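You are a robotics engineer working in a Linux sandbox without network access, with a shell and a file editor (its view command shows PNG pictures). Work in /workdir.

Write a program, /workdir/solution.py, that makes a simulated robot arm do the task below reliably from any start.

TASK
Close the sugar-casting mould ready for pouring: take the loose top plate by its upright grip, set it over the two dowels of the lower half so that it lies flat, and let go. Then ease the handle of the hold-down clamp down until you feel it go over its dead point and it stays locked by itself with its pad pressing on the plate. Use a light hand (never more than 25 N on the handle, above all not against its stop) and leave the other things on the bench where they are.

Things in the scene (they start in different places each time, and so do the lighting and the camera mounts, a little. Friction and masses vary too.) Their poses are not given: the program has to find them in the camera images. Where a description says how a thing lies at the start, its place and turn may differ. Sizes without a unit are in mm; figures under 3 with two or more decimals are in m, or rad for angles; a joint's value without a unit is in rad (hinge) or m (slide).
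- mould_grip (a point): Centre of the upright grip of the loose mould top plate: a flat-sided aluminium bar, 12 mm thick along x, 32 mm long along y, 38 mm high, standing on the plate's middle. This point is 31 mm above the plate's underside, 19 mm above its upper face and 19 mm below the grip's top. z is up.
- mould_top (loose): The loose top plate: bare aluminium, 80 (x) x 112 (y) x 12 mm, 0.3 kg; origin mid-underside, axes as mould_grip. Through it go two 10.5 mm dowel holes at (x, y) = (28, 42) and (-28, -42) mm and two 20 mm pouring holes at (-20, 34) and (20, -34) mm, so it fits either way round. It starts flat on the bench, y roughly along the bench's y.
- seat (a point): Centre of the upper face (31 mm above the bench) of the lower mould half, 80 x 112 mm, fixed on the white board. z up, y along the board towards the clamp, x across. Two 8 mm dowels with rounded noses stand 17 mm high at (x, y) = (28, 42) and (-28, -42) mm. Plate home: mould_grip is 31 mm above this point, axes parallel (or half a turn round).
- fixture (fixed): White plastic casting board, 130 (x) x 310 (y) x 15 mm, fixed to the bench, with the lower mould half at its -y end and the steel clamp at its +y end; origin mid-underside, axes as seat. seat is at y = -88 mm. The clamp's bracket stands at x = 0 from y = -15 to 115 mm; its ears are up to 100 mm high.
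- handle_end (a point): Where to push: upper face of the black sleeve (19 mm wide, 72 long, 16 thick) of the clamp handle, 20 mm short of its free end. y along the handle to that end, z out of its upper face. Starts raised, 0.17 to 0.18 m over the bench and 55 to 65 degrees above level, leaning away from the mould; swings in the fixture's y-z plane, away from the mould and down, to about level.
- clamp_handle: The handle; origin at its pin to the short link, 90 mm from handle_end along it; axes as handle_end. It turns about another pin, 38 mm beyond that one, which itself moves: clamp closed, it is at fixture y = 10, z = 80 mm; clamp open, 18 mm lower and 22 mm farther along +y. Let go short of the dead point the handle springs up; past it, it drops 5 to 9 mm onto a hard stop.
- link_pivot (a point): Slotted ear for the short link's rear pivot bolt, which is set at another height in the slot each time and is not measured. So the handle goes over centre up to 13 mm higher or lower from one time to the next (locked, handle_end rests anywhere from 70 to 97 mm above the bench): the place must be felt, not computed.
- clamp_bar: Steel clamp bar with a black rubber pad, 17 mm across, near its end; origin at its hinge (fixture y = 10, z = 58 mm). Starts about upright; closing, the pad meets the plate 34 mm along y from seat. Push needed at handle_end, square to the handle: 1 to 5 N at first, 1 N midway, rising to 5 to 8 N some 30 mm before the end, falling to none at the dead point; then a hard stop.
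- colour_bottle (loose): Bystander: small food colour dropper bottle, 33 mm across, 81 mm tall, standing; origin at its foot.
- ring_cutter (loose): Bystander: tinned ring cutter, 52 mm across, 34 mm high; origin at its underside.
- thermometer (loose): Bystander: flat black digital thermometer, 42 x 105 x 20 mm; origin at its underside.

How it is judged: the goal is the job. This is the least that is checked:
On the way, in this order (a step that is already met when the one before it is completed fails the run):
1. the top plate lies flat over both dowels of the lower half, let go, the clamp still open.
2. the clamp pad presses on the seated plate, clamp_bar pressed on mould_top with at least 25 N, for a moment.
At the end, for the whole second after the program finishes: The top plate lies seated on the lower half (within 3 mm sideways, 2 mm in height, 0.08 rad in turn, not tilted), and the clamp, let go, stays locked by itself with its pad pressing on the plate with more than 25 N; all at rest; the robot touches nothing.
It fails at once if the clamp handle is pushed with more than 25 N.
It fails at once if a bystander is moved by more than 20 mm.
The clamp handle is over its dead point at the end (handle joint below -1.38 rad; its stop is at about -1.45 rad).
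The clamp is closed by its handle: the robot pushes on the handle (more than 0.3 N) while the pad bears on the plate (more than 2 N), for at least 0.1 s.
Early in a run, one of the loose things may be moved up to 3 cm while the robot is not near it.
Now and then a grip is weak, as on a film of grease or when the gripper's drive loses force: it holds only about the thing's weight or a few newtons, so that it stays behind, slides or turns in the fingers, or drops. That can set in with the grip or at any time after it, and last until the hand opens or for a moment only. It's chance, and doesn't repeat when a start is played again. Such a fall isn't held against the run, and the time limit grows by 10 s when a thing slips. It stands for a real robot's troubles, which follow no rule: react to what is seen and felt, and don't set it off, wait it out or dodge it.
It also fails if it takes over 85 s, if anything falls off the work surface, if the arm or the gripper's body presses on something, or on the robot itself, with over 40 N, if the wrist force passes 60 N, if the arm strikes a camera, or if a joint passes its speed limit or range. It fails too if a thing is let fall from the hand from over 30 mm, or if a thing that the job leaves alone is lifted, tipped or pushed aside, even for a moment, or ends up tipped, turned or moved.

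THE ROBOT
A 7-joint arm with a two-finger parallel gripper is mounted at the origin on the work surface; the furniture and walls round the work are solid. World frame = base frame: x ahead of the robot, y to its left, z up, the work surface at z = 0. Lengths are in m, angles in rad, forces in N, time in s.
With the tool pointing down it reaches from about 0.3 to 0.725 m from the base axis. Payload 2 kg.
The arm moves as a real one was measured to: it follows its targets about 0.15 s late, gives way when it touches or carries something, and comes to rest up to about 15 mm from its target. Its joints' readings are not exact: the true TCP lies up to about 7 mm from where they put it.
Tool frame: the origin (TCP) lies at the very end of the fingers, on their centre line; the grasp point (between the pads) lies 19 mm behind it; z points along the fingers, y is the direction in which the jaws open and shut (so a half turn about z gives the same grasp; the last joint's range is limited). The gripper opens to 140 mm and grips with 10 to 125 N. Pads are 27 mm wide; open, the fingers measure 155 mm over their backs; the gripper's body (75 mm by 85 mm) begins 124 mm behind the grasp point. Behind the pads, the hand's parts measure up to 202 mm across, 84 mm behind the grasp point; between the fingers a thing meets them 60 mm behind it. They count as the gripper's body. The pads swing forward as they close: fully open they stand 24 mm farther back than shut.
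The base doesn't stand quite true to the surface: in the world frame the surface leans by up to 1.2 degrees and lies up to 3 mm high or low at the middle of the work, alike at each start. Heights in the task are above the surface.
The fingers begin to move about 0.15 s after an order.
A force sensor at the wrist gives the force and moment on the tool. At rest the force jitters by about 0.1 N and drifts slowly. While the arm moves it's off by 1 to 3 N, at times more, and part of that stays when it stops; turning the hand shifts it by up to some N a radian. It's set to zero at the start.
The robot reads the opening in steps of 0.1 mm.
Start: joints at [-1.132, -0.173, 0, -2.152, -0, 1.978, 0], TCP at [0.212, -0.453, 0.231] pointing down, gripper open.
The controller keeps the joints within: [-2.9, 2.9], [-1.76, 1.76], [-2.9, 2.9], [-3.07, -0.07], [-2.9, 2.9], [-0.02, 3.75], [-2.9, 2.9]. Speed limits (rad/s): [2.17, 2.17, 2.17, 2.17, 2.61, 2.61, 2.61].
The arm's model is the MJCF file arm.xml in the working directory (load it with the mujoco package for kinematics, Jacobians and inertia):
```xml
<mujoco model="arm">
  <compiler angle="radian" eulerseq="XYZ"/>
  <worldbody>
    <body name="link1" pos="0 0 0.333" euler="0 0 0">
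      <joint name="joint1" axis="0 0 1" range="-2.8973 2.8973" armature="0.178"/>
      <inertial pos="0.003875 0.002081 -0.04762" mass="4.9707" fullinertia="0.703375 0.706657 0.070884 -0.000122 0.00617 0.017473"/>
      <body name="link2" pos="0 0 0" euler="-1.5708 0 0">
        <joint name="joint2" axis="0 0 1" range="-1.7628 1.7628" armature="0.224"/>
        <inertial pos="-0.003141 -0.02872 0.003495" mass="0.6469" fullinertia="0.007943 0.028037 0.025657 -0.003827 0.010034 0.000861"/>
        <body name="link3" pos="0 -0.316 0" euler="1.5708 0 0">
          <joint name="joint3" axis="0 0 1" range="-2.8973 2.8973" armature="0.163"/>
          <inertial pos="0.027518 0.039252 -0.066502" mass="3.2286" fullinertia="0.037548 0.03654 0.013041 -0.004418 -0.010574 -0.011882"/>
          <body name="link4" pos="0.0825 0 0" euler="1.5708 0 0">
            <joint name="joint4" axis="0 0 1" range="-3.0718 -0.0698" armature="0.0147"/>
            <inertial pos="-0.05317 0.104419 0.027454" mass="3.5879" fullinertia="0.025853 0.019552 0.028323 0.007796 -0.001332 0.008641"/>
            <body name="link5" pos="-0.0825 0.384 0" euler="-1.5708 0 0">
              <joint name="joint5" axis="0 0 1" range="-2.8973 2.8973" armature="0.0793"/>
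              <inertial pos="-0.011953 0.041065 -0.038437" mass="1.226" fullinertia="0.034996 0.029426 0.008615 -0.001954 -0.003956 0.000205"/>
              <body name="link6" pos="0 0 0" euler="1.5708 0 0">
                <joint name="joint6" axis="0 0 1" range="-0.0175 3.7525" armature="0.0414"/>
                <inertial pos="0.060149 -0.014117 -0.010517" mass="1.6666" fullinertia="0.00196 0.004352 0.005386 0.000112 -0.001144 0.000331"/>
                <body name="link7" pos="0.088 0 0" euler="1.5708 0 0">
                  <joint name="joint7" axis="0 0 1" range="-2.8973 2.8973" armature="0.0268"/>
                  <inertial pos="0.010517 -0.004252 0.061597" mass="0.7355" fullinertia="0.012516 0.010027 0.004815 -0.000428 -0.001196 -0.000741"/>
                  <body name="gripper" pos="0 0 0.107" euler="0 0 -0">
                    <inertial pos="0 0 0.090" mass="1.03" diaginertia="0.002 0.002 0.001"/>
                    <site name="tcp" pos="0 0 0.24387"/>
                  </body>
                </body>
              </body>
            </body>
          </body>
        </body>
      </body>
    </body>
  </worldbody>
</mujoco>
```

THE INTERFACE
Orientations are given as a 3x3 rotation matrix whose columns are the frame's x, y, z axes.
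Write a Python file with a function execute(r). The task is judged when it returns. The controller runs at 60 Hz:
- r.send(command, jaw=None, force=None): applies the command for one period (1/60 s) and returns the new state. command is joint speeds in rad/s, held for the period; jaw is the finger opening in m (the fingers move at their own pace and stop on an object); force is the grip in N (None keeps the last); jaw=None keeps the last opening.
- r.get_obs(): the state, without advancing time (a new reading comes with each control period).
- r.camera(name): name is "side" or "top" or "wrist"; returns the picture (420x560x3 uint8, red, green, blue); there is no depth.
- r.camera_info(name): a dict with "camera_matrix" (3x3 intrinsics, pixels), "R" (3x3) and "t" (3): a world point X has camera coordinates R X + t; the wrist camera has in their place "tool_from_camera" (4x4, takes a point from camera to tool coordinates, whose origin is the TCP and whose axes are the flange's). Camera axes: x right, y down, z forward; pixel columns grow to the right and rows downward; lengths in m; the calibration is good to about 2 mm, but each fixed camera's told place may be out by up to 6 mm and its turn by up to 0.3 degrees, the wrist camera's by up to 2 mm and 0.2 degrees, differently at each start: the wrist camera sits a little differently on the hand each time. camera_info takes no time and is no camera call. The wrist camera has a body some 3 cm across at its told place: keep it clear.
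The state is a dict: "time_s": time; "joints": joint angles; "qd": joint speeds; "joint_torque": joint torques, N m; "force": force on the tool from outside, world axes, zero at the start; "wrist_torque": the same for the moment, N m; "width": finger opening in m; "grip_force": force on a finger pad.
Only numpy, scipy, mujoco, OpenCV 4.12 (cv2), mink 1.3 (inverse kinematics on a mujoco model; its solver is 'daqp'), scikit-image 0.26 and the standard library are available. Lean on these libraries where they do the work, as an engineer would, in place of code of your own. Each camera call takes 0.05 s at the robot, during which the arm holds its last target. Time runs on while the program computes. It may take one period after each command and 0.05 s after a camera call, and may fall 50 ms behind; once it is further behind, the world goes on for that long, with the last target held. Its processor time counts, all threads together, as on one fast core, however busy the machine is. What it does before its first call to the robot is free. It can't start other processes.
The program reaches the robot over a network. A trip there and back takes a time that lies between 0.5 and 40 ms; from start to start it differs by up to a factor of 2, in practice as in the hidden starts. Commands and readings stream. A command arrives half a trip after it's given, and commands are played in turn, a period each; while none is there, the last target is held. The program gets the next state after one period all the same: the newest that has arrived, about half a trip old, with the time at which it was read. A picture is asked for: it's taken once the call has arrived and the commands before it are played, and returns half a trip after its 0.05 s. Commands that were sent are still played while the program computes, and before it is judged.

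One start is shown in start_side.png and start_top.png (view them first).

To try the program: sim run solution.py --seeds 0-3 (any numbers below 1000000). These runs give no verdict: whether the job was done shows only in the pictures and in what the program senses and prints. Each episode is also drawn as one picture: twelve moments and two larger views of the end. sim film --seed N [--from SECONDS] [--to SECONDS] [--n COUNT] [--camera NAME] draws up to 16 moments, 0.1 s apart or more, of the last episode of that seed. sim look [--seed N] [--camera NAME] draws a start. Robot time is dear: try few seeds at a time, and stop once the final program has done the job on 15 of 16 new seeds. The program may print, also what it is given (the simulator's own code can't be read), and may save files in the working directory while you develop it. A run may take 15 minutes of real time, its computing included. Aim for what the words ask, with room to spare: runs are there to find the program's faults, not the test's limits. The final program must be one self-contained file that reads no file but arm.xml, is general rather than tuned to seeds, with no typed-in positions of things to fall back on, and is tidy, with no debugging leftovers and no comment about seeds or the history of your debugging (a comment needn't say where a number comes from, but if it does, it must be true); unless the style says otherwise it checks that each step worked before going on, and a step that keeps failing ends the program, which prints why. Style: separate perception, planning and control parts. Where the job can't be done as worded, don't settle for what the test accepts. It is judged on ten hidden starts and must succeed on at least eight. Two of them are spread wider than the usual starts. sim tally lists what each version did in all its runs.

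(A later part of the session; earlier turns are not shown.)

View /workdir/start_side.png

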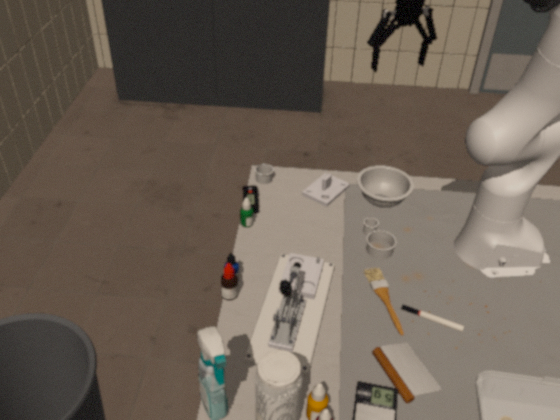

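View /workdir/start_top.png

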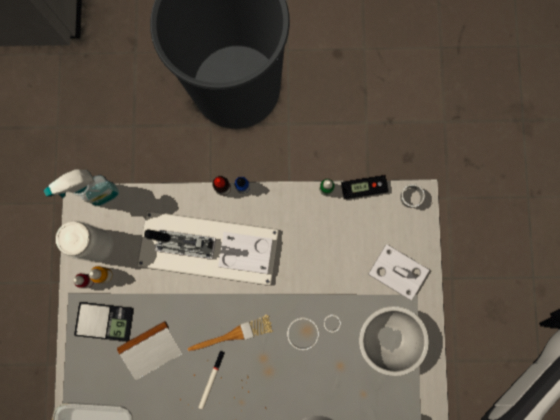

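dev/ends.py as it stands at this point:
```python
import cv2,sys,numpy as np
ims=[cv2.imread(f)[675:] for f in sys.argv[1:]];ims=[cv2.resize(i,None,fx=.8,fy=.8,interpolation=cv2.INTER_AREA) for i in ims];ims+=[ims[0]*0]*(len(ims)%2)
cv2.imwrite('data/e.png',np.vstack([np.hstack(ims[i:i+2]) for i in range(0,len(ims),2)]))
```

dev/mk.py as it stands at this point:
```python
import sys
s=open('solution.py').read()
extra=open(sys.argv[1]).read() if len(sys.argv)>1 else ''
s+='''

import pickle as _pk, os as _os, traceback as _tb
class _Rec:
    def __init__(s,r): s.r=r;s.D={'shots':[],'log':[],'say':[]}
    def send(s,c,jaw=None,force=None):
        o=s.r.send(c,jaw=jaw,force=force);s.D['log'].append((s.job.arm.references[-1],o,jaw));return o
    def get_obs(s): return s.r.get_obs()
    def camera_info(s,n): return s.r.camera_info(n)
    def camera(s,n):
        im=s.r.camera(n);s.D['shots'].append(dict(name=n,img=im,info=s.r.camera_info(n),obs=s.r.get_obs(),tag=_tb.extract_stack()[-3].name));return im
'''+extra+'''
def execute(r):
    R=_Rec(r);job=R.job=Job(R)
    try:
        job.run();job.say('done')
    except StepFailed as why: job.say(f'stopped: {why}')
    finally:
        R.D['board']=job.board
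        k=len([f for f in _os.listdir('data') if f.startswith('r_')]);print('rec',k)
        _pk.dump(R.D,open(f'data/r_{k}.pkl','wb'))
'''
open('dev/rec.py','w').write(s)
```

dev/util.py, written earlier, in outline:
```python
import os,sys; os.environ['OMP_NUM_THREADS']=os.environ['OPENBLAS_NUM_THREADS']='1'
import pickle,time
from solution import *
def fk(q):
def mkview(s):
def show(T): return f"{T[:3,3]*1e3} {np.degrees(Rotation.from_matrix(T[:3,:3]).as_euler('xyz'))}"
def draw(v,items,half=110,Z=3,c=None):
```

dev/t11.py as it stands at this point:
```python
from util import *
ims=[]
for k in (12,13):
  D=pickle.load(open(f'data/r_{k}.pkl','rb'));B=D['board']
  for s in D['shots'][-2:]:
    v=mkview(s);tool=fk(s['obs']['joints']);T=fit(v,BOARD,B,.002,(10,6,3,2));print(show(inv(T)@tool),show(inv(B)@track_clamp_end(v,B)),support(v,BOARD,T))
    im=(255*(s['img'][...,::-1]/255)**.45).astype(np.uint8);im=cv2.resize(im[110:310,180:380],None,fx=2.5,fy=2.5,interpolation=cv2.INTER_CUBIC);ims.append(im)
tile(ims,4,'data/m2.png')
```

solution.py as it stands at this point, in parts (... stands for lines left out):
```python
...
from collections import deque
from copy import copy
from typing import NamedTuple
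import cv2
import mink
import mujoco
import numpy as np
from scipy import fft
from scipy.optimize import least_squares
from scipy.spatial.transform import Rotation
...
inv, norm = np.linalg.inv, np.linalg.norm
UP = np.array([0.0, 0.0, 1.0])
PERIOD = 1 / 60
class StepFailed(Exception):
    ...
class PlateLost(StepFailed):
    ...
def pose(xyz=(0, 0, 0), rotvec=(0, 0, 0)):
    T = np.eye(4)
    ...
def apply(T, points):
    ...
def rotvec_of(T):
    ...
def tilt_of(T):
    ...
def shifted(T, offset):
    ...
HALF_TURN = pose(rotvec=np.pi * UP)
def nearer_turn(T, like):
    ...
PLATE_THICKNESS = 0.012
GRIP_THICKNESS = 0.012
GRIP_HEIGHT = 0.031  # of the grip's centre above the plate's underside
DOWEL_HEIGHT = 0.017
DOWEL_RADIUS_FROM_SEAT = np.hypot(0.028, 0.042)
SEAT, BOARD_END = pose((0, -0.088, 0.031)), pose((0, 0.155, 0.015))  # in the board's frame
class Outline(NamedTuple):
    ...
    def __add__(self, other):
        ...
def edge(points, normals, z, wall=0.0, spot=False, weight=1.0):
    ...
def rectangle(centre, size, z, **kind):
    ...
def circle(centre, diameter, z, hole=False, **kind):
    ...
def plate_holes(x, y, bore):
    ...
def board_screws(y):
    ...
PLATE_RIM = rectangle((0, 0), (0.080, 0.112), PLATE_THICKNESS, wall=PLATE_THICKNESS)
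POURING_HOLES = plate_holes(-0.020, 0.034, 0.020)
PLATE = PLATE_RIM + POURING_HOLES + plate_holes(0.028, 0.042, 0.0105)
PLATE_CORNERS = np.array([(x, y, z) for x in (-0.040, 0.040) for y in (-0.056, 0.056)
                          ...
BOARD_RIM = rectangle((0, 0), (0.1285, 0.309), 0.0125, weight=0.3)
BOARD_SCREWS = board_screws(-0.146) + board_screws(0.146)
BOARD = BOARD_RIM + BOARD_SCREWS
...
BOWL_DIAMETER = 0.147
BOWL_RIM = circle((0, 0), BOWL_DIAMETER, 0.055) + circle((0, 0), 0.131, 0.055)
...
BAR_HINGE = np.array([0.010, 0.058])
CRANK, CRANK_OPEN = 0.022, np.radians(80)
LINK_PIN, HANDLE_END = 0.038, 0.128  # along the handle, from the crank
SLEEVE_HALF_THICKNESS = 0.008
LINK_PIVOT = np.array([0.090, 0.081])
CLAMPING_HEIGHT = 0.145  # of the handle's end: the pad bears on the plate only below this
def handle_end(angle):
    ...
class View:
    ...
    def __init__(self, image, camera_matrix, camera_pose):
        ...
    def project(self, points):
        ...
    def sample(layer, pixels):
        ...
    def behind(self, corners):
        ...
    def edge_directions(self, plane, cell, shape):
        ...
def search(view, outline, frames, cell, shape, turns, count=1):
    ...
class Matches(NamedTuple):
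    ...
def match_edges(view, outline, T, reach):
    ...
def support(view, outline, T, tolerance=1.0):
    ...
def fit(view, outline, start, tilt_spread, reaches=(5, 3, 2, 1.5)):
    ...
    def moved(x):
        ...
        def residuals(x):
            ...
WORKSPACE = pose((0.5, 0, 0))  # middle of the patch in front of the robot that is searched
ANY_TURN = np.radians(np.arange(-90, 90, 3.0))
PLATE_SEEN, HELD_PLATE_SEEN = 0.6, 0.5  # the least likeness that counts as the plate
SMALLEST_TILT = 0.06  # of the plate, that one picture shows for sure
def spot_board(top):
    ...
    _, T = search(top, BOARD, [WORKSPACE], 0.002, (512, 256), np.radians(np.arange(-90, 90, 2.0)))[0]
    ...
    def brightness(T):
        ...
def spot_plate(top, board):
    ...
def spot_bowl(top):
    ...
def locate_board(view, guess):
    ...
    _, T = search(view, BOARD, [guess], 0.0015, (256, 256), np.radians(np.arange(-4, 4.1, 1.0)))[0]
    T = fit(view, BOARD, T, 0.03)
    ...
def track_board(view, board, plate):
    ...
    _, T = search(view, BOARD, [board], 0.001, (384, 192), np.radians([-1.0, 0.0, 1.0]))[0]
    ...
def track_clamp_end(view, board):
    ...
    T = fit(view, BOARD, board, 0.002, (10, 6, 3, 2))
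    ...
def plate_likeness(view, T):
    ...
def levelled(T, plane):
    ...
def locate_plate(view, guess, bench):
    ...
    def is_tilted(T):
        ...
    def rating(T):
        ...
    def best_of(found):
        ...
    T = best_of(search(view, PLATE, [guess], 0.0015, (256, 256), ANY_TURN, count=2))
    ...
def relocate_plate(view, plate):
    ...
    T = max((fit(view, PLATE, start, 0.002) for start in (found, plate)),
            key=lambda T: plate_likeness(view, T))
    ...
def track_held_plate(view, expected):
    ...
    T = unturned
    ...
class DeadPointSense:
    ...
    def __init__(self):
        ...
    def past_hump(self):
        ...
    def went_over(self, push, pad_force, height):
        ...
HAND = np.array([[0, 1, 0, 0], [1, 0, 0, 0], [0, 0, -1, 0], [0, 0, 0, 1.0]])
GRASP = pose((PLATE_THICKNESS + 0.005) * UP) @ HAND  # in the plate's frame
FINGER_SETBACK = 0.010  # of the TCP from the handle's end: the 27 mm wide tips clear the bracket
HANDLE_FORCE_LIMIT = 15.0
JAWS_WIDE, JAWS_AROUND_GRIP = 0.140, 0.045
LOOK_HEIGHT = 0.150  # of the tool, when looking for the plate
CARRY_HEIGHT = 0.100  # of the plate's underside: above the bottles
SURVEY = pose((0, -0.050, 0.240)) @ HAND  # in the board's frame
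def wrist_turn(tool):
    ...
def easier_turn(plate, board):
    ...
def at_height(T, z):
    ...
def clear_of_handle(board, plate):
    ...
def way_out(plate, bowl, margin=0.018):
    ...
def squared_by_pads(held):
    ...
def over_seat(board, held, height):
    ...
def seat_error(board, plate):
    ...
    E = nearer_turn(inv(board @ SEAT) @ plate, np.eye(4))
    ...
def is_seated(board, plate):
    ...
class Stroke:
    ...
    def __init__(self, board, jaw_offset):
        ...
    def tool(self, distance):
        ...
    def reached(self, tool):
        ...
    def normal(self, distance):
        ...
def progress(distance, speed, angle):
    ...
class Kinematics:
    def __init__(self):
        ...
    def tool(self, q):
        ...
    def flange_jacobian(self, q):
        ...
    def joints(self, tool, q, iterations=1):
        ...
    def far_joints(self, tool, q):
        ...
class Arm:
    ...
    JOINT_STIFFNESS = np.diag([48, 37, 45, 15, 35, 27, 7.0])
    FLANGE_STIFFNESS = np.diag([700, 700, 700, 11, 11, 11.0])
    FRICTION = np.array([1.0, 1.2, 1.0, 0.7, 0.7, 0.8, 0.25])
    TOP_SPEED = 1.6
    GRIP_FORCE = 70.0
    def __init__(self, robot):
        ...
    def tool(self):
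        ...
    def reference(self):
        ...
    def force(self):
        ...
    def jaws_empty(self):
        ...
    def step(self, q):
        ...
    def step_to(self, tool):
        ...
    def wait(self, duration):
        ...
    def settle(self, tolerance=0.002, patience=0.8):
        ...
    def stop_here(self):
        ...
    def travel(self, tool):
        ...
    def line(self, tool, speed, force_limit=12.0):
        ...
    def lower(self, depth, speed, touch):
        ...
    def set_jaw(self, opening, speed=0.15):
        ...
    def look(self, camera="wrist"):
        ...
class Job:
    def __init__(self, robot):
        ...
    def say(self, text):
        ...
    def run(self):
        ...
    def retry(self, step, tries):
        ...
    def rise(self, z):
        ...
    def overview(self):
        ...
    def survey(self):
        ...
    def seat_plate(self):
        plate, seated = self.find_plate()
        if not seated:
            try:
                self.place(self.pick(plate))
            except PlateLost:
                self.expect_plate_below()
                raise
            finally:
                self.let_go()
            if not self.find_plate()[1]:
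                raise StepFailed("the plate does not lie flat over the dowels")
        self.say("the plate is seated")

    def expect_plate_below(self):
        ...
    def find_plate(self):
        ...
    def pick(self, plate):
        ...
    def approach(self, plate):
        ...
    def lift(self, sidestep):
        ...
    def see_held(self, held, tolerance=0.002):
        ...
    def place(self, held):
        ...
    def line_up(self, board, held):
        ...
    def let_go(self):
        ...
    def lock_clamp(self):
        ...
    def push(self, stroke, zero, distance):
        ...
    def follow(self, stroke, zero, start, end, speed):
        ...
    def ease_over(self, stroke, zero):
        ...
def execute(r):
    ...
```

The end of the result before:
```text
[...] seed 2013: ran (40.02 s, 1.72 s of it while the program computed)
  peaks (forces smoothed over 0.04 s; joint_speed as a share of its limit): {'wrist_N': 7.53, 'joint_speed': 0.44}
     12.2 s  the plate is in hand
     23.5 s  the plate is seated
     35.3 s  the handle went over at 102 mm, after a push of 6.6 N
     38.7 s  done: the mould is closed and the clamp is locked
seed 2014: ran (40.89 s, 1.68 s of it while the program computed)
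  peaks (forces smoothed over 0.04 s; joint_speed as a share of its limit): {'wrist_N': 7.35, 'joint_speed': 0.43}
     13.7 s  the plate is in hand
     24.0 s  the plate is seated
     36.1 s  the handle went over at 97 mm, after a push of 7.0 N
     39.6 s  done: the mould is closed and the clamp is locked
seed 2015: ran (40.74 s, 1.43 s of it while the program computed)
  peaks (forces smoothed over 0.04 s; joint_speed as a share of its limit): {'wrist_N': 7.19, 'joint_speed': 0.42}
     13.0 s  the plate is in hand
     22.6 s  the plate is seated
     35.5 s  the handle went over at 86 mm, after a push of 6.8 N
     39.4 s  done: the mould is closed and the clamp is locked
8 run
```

```bash
cd /workdir; ls pics/film_*_20[01]* | head -20 >/dev/null; python dev/ends.py $(ls pics/film_*_20[01]? 2>/dev/null; ls pics/film_*_200[0-7].png); cp data/e.png data/e1.png; python dev/ends.py pics/film_*_200[89].png pics/film_*_201?.png; sim film --seed 2005 --from 14 --to 24 --n 12 --camera wrist; sim film --seed 2002 --from 19 --to 24 --n 6 --camera wrist; python dev/mk.py; sim run dev/rec.py --seeds 2002,2005
```

View /workdir/data/e1.png

View /workdir/data/e.png

```text
picture: /workdir/pics/part_1_2005.png
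picture: /workdir/pics/part_2_2002.png
seed 2002: ran (55.28 s, 1.96 s of it while the program computed)
  peaks (forces smoothed over 0.04 s; joint_speed as a share of its limit): {'wrist_N': 6.77, 'joint_speed': 0.44}
  printed:
      4.4 s  board found at [ 0.458  0.235 -0.001]
     12.4 s  the plate is in hand
     22.7 s  the plate does not lie flat over the dowels; trying again
     28.7 s  the plate is in hand
     37.8 s  the plate does not lie flat over the dowels; trying again
     38.5 s  the plate is seated
     50.5 s  the handle went over at 100 mm, after a push of 6.4 N
     54.0 s  the handle stays down by itself
     54.0 s  done
    rec 16
seed 2005: ran (50.92 s, 3.22 s of it while the program computed)
  peaks (forces smoothed over 0.04 s; joint_speed as a share of its limit): {'wrist_N': 5.79, 'joint_speed': 0.4}
  printed:
      4.0 s  board found at [ 0.474  0.141 -0.001]
     11.7 s  the plate is in hand
     21.2 s  the plate did not go down over the dowels
     32.5 s  the plate is seated
     45.5 s  the handle went over at 82 mm, after a push of 5.6 N
     49.6 s  the handle stays down by itself
     49.6 s  done
    rec 17
seed 2002 drawn, picture: /workdir/pics/film_45_2002.png
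seed 2005 drawn, picture: /workdir/pics/film_45_2005.png
2 run
```

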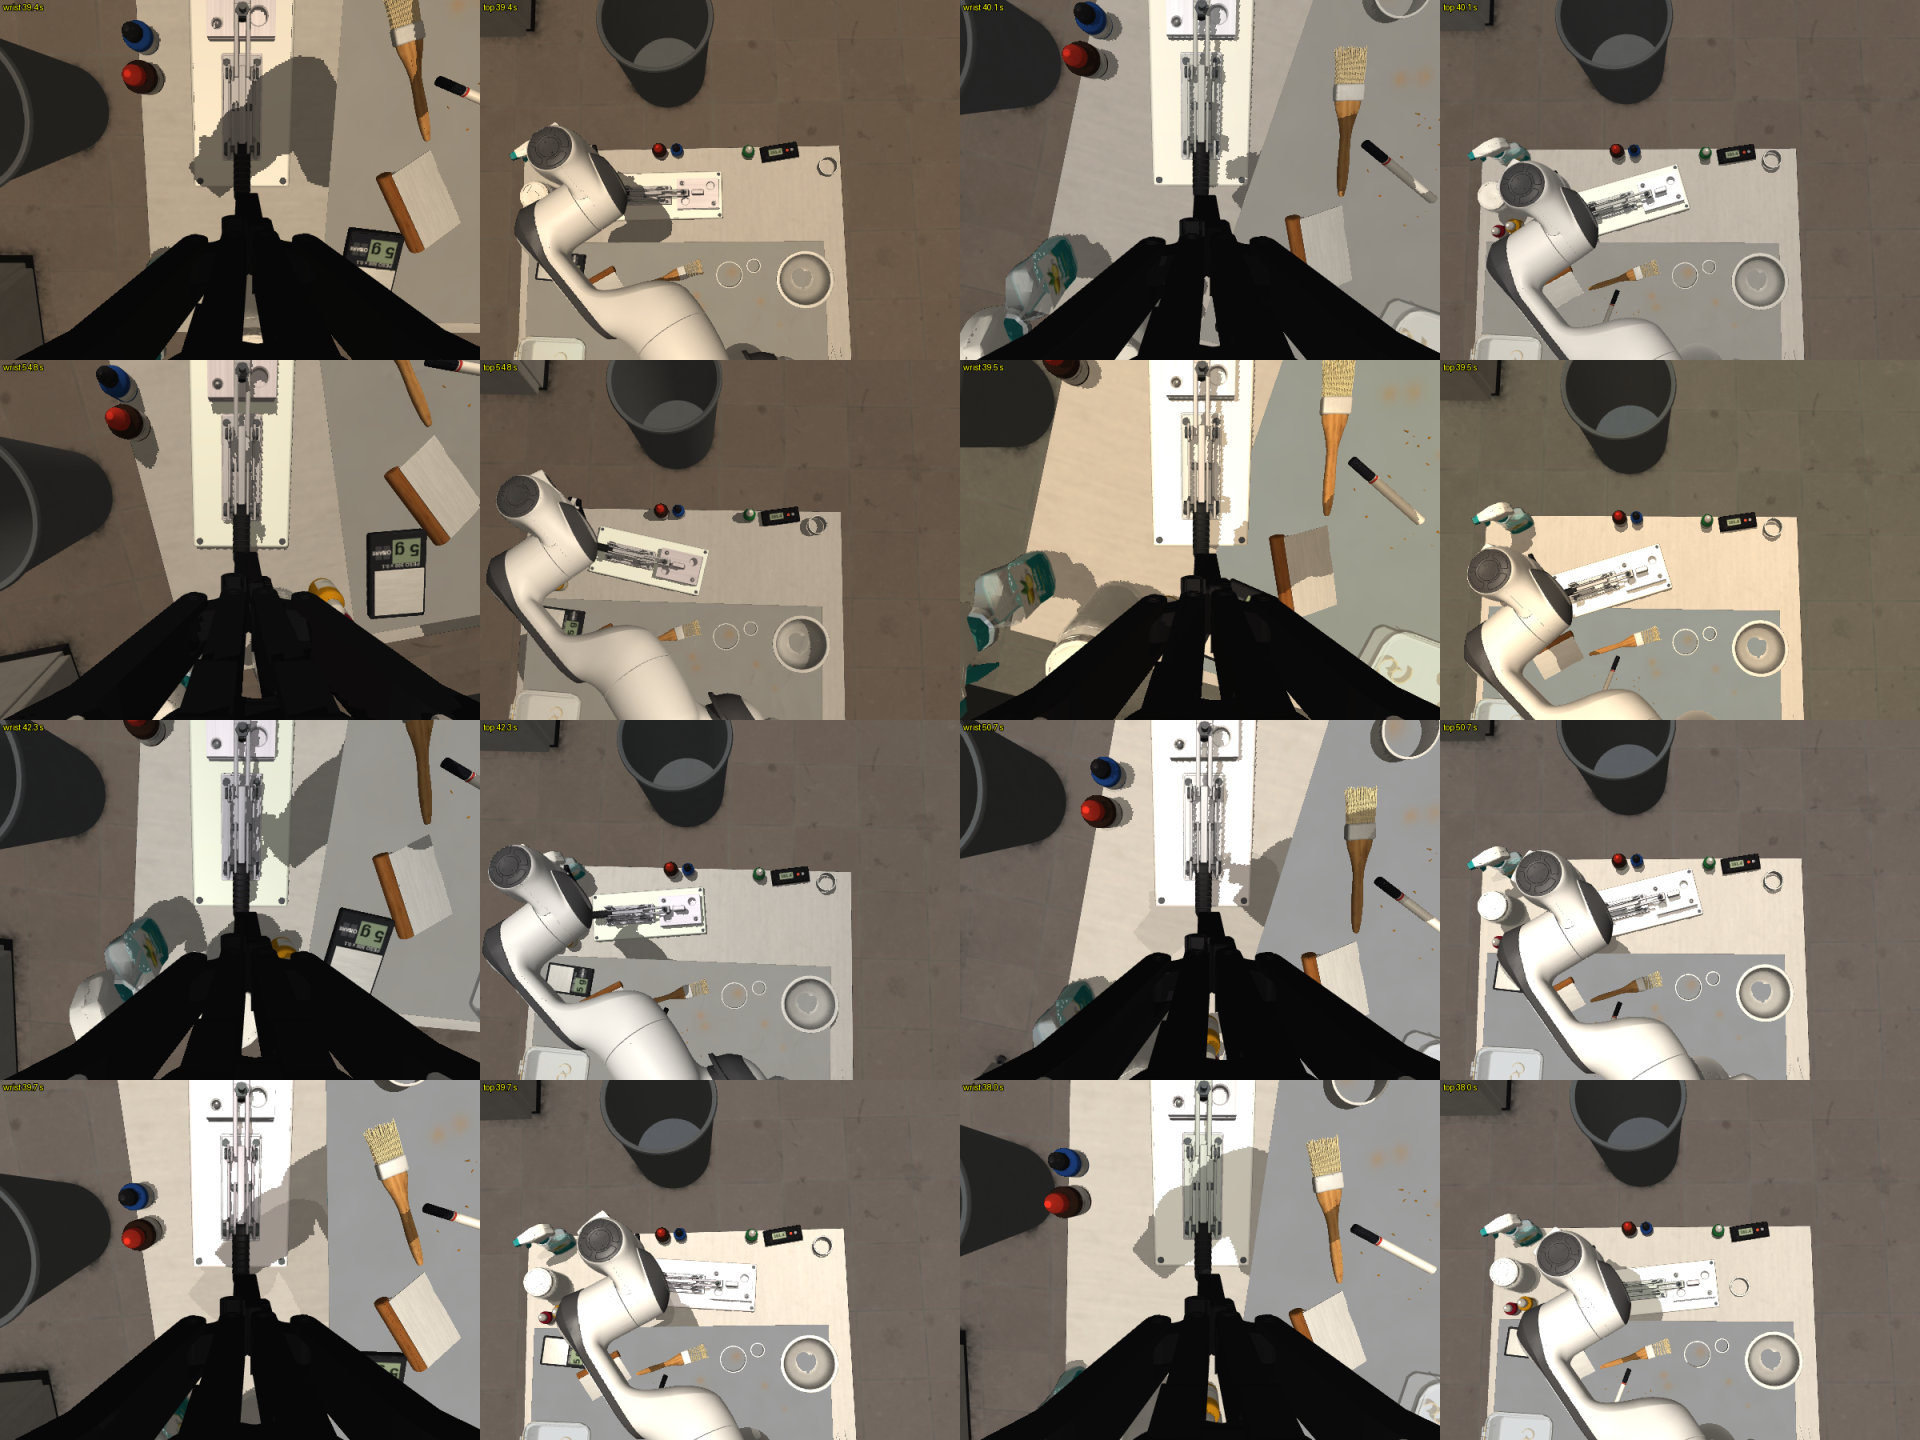

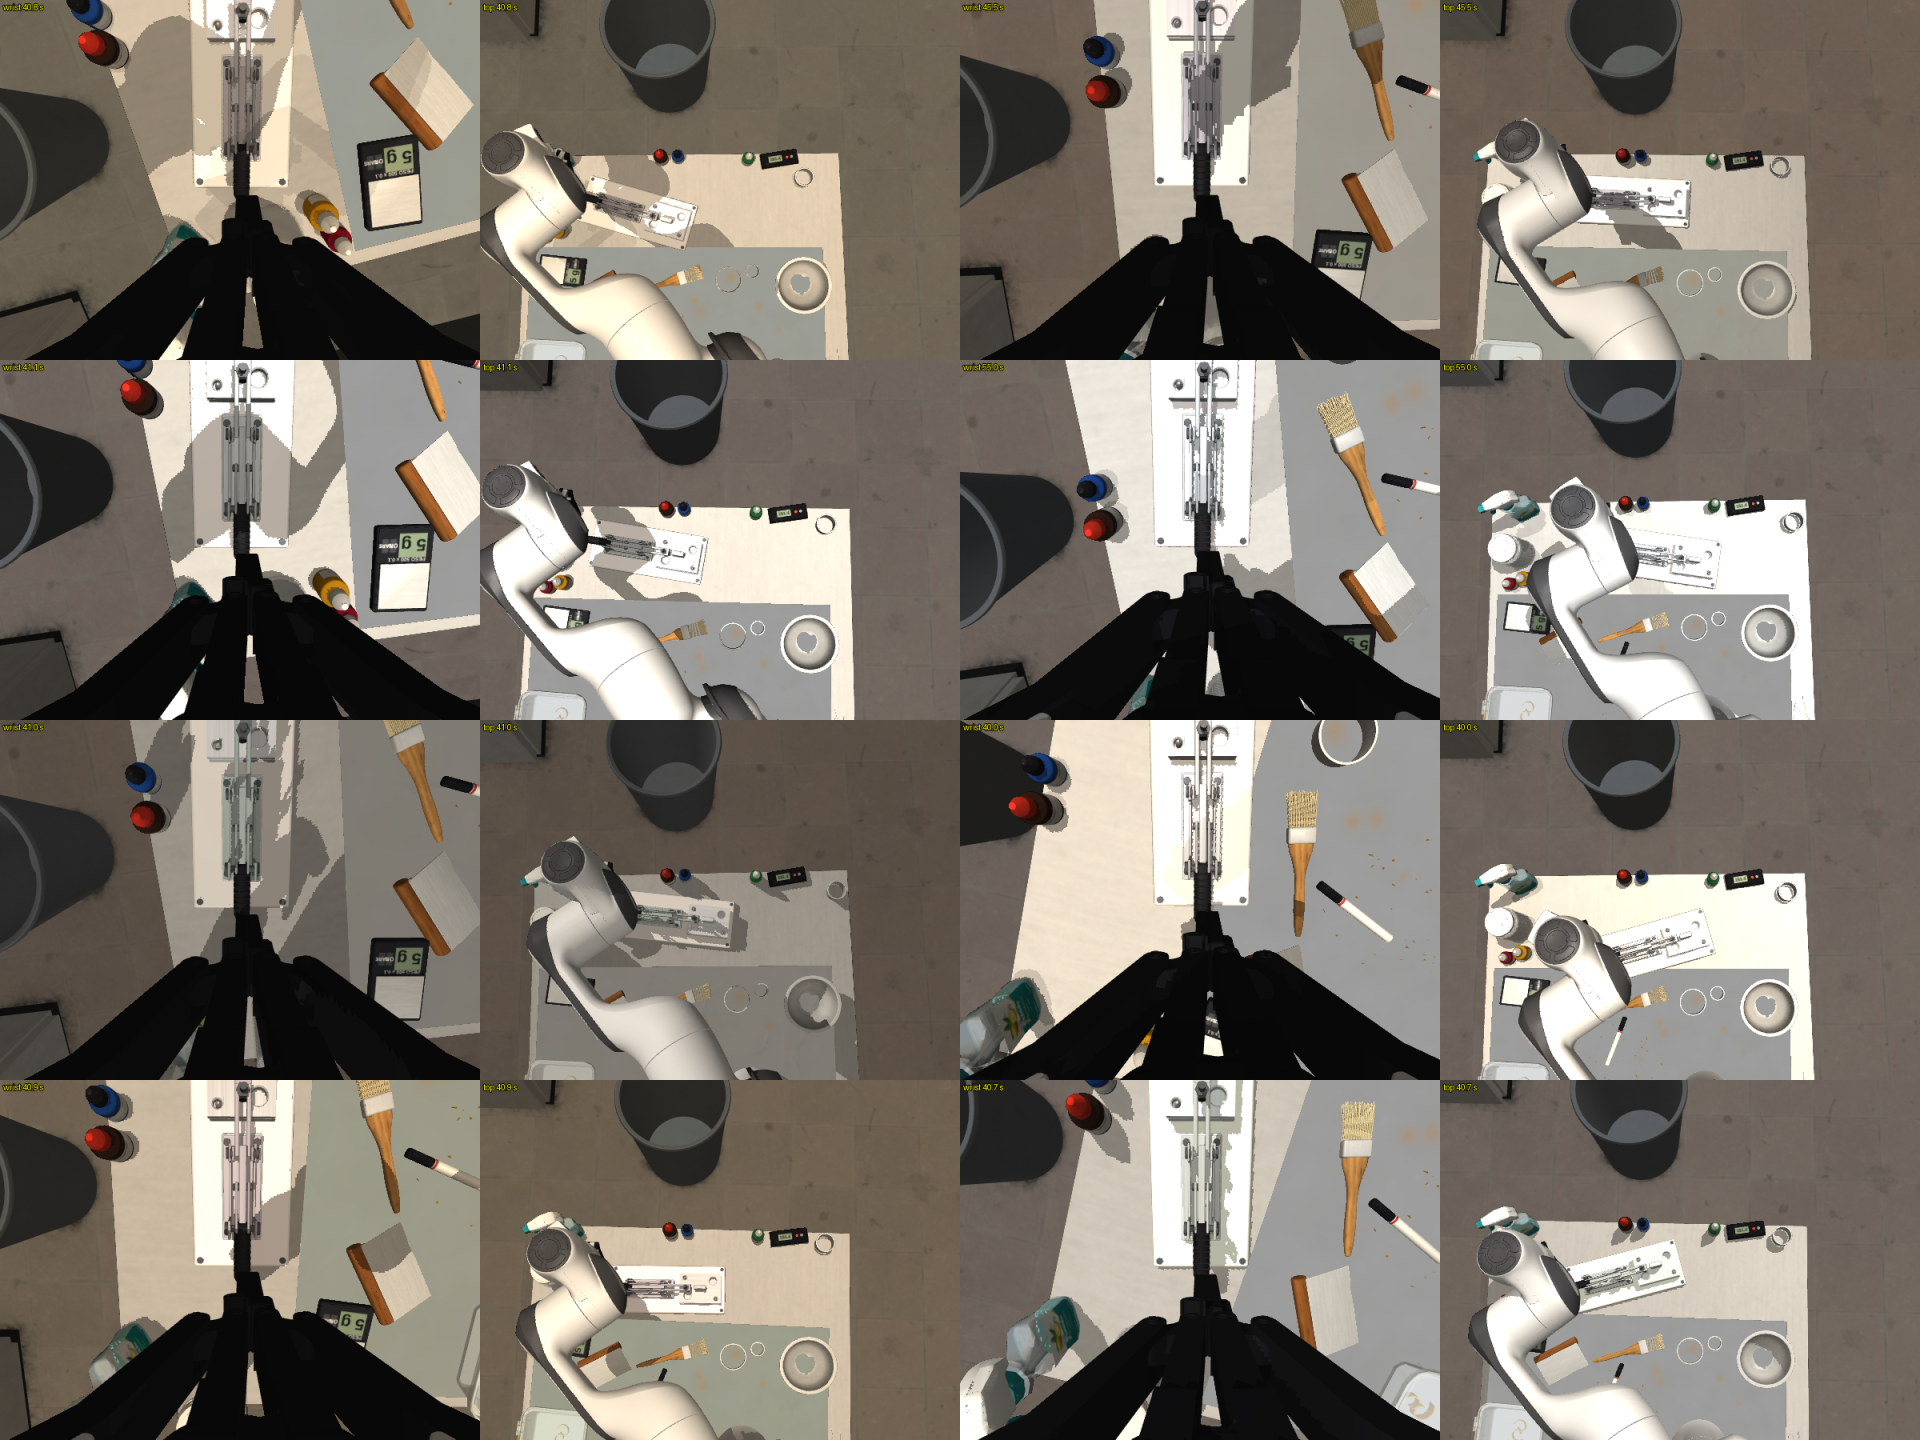

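```bash
cd /workdir; cat > dev/t13.py <<'E'
from util import *
ims=[]
for k in map(int,sys.argv[1:]):
  D=pickle.load(open(f'data/r_{k}.pkl','rb'));B=locate_board(mkview(D['shots'][1]),D['board']);print(k,show(B));held=inv(GRASP)
  for i,s in enumerate(D['shots']):
    v=mkview(s);tool=fk(s['obs']['joints']);print(i,s['tag'],round(s['obs']['time_s'],1),end=' ');it=None
    if s['tag']=='see_held':
        p=track_held_plate(v,tool@held);held=inv(tool)@p;print(show(GRASP@held),round(plate_likeness(v,p),2),end=' ');it=[(PLATE,p)]
        if tool[2,3]<.095: b=track_board(v,B,p);print('| err',show(inv(b@SEAT)@p),b[2,3].round(4),end='');it+=[(BOARD,b)]
    elif s['tag']=='approach':held=inv(GRASP)
    elif s['tag']=='find_plate' and i>4:
        p=locate_plate(v,B@SEAT,B);b=track_board(v,B,p);print(show(inv(b@SEAT)@p),round(plate_likeness(v,p),2),b[2,3].round(4),end='');it=[(PLATE,p),(BOARD,b)]
    if it and (k==17 or s['tag']=='find_plate'):ims.append(cv2.putText(draw(v,it,Z=3,half=80,c=v.project(apply(p,np.array([0,0,.012])))-[0,15*(s['tag']=='see_held')*3]),f'{k}.{i}',(5,25),0,.8,(0,255,255),2))
    print()
tile(ims[:16],4)
E
python dev/t13.py 16 17
```

View /workdir/data/m.png

```text
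16 [458.33 234.63  -0.51] [ -0.67  -0.04 -12.09]
0 overview 0.1 
1 survey 4.4 
2 find_plate 6.5 
3 approach 8.0 
4 see_held 12.4 [-0.07  0.03 -0.54] [-0.01  0.   -0.06] 0.98 
5 see_held 14.3 [-0.09  0.39 -1.33] [-0.01  0.   -0.02] 0.92 
6 see_held 16.1 [-0.1  -0.42 -1.18] [-0.01  0.   -0.07] 0.8 | err [ 2.79 -4.82 31.37] [-0.01  0.14 -0.34] -0.0002
7 see_held 16.9 [-0.08 -0.67 -1.13] [-0.01  0.   -0.11] 0.8 | err [ 0.13 -1.77 22.47] [ 0.11 -0.01  0.17] -0.0004
8 see_held 18.2 [-0.09 -0.68 -1.12] [-0.01  0.   -0.1 ] 0.8 | err [ 0.14 -1.77 22.38] [ 0.11 -0.01 -0.02] -0.0003
9 find_plate 22.7 [ 0.72 -1.82  5.7 ] [ 0.02  0.   -0.06] 0.83 -0.0005
10 find_plate 23.6 [ 0.81 -1.78  5.02] [ 0.01  0.   -0.05] 0.84 -0.0005
11 approach 24.9 
12 see_held 28.7 [-0.19  2.29 -1.66] [-0.    0.   -0.06] 0.96 
13 see_held 29.2 [-0.19  2.29 -1.71] [-0.01  0.   -0.06] 0.95 
14 see_held 31.0 [-0.2   1.97 -1.65] [-0.01  0.   -0.05] 0.94 | err [ 0.35 -1.89 31.15] [-0.05  0.11 -0.09] -0.0001
15 see_held 32.6 [-0.18  1.19 -1.56] [-0.01  0.   -0.09] 0.8 | err [ 0.65 -1.85 22.41] [ 0.06 -0.04 -0.06] -0.0003
16 see_held 33.1 [-0.18  1.1  -1.58] [-0.   0.  -0.1] 0.79 | err [ 0.15 -1.1  22.52] [ 0.06 -0.04  0.04] -0.0004
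17 find_plate 37.8 [-0.28 -1.95  5.34] [0.02 0.   0.07] 0.85 -0.0006
18 find_plate 38.5 [-0.21 -1.89  4.7 ] [0.01 0.   0.18] 0.85 -0.0005
19 lock_clamp 45.8 
17 [473.67 140.93  -0.52] [-0.91  0.8  13.62]
0 overview 0.1 
1 survey 4.0 
2 find_plate 6.0 
3 approach 7.5 
4 see_held 11.7 [-2.19  1.3   0.09] [0.  0.  0.1] 0.92 
5 see_held 13.5 [-2.11  1.58  0.28] [0.   0.   0.05] 0.73 
6 see_held 15.6 [-1.79  2.47  4.89] [4.78 0.01 0.  ] 0.69 | err [ 0.12 -3.79 36.55] [ 4.85  0.14 -0.39] -0.001
7 see_held 17.7 [-2.14  2.72  2.37] [ 4.78  0.01 -0.09] 0.64 | err [-1.28  0.32 19.29] [ 0.13 -0.06  0.  ] -0.0009
8 see_held 19.4 [-2.42  2.83  1.08] [ 4.78  0.02 -0.12] 0.73 | err [ 0.51 -0.16 20.31] [ 0.09 -0.14 -0.04] -0.0009
9 see_held 22.9 [-2.14  2.71  2.67] [ 4.77  0.02 -0.1 ] 0.64 | err [ 0.27 -0.44 31.41] [-0.15 -0.09 -0.06] -0.0005
10 see_held 24.8 [-2.53  2.89  0.33] [ 4.77  0.02 -0.12] 0.74 | err [-1.53  0.33 19.46] [0.01 0.14 0.03] -0.0008
11 see_held 26.3 [-2.89  2.98 -1.03] [ 4.77  0.02 -0.12] 0.69 | err [ 1.32 -0.11 20.44] [-0.01 -0.17 -0.01] -0.0009
12 see_held 27.8 [-2.89  2.99 -1.1 ] [ 4.77  0.02 -0.14] 0.73 | err [ 0.4  -0.07 20.27] [-0.01 -0.11 -0.01] -0.0009
13 find_plate 32.5 [1.09 0.08 0.74] [0.03 0.   0.28] 0.76 -0.0019
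14 lock_clamp 39.6
```

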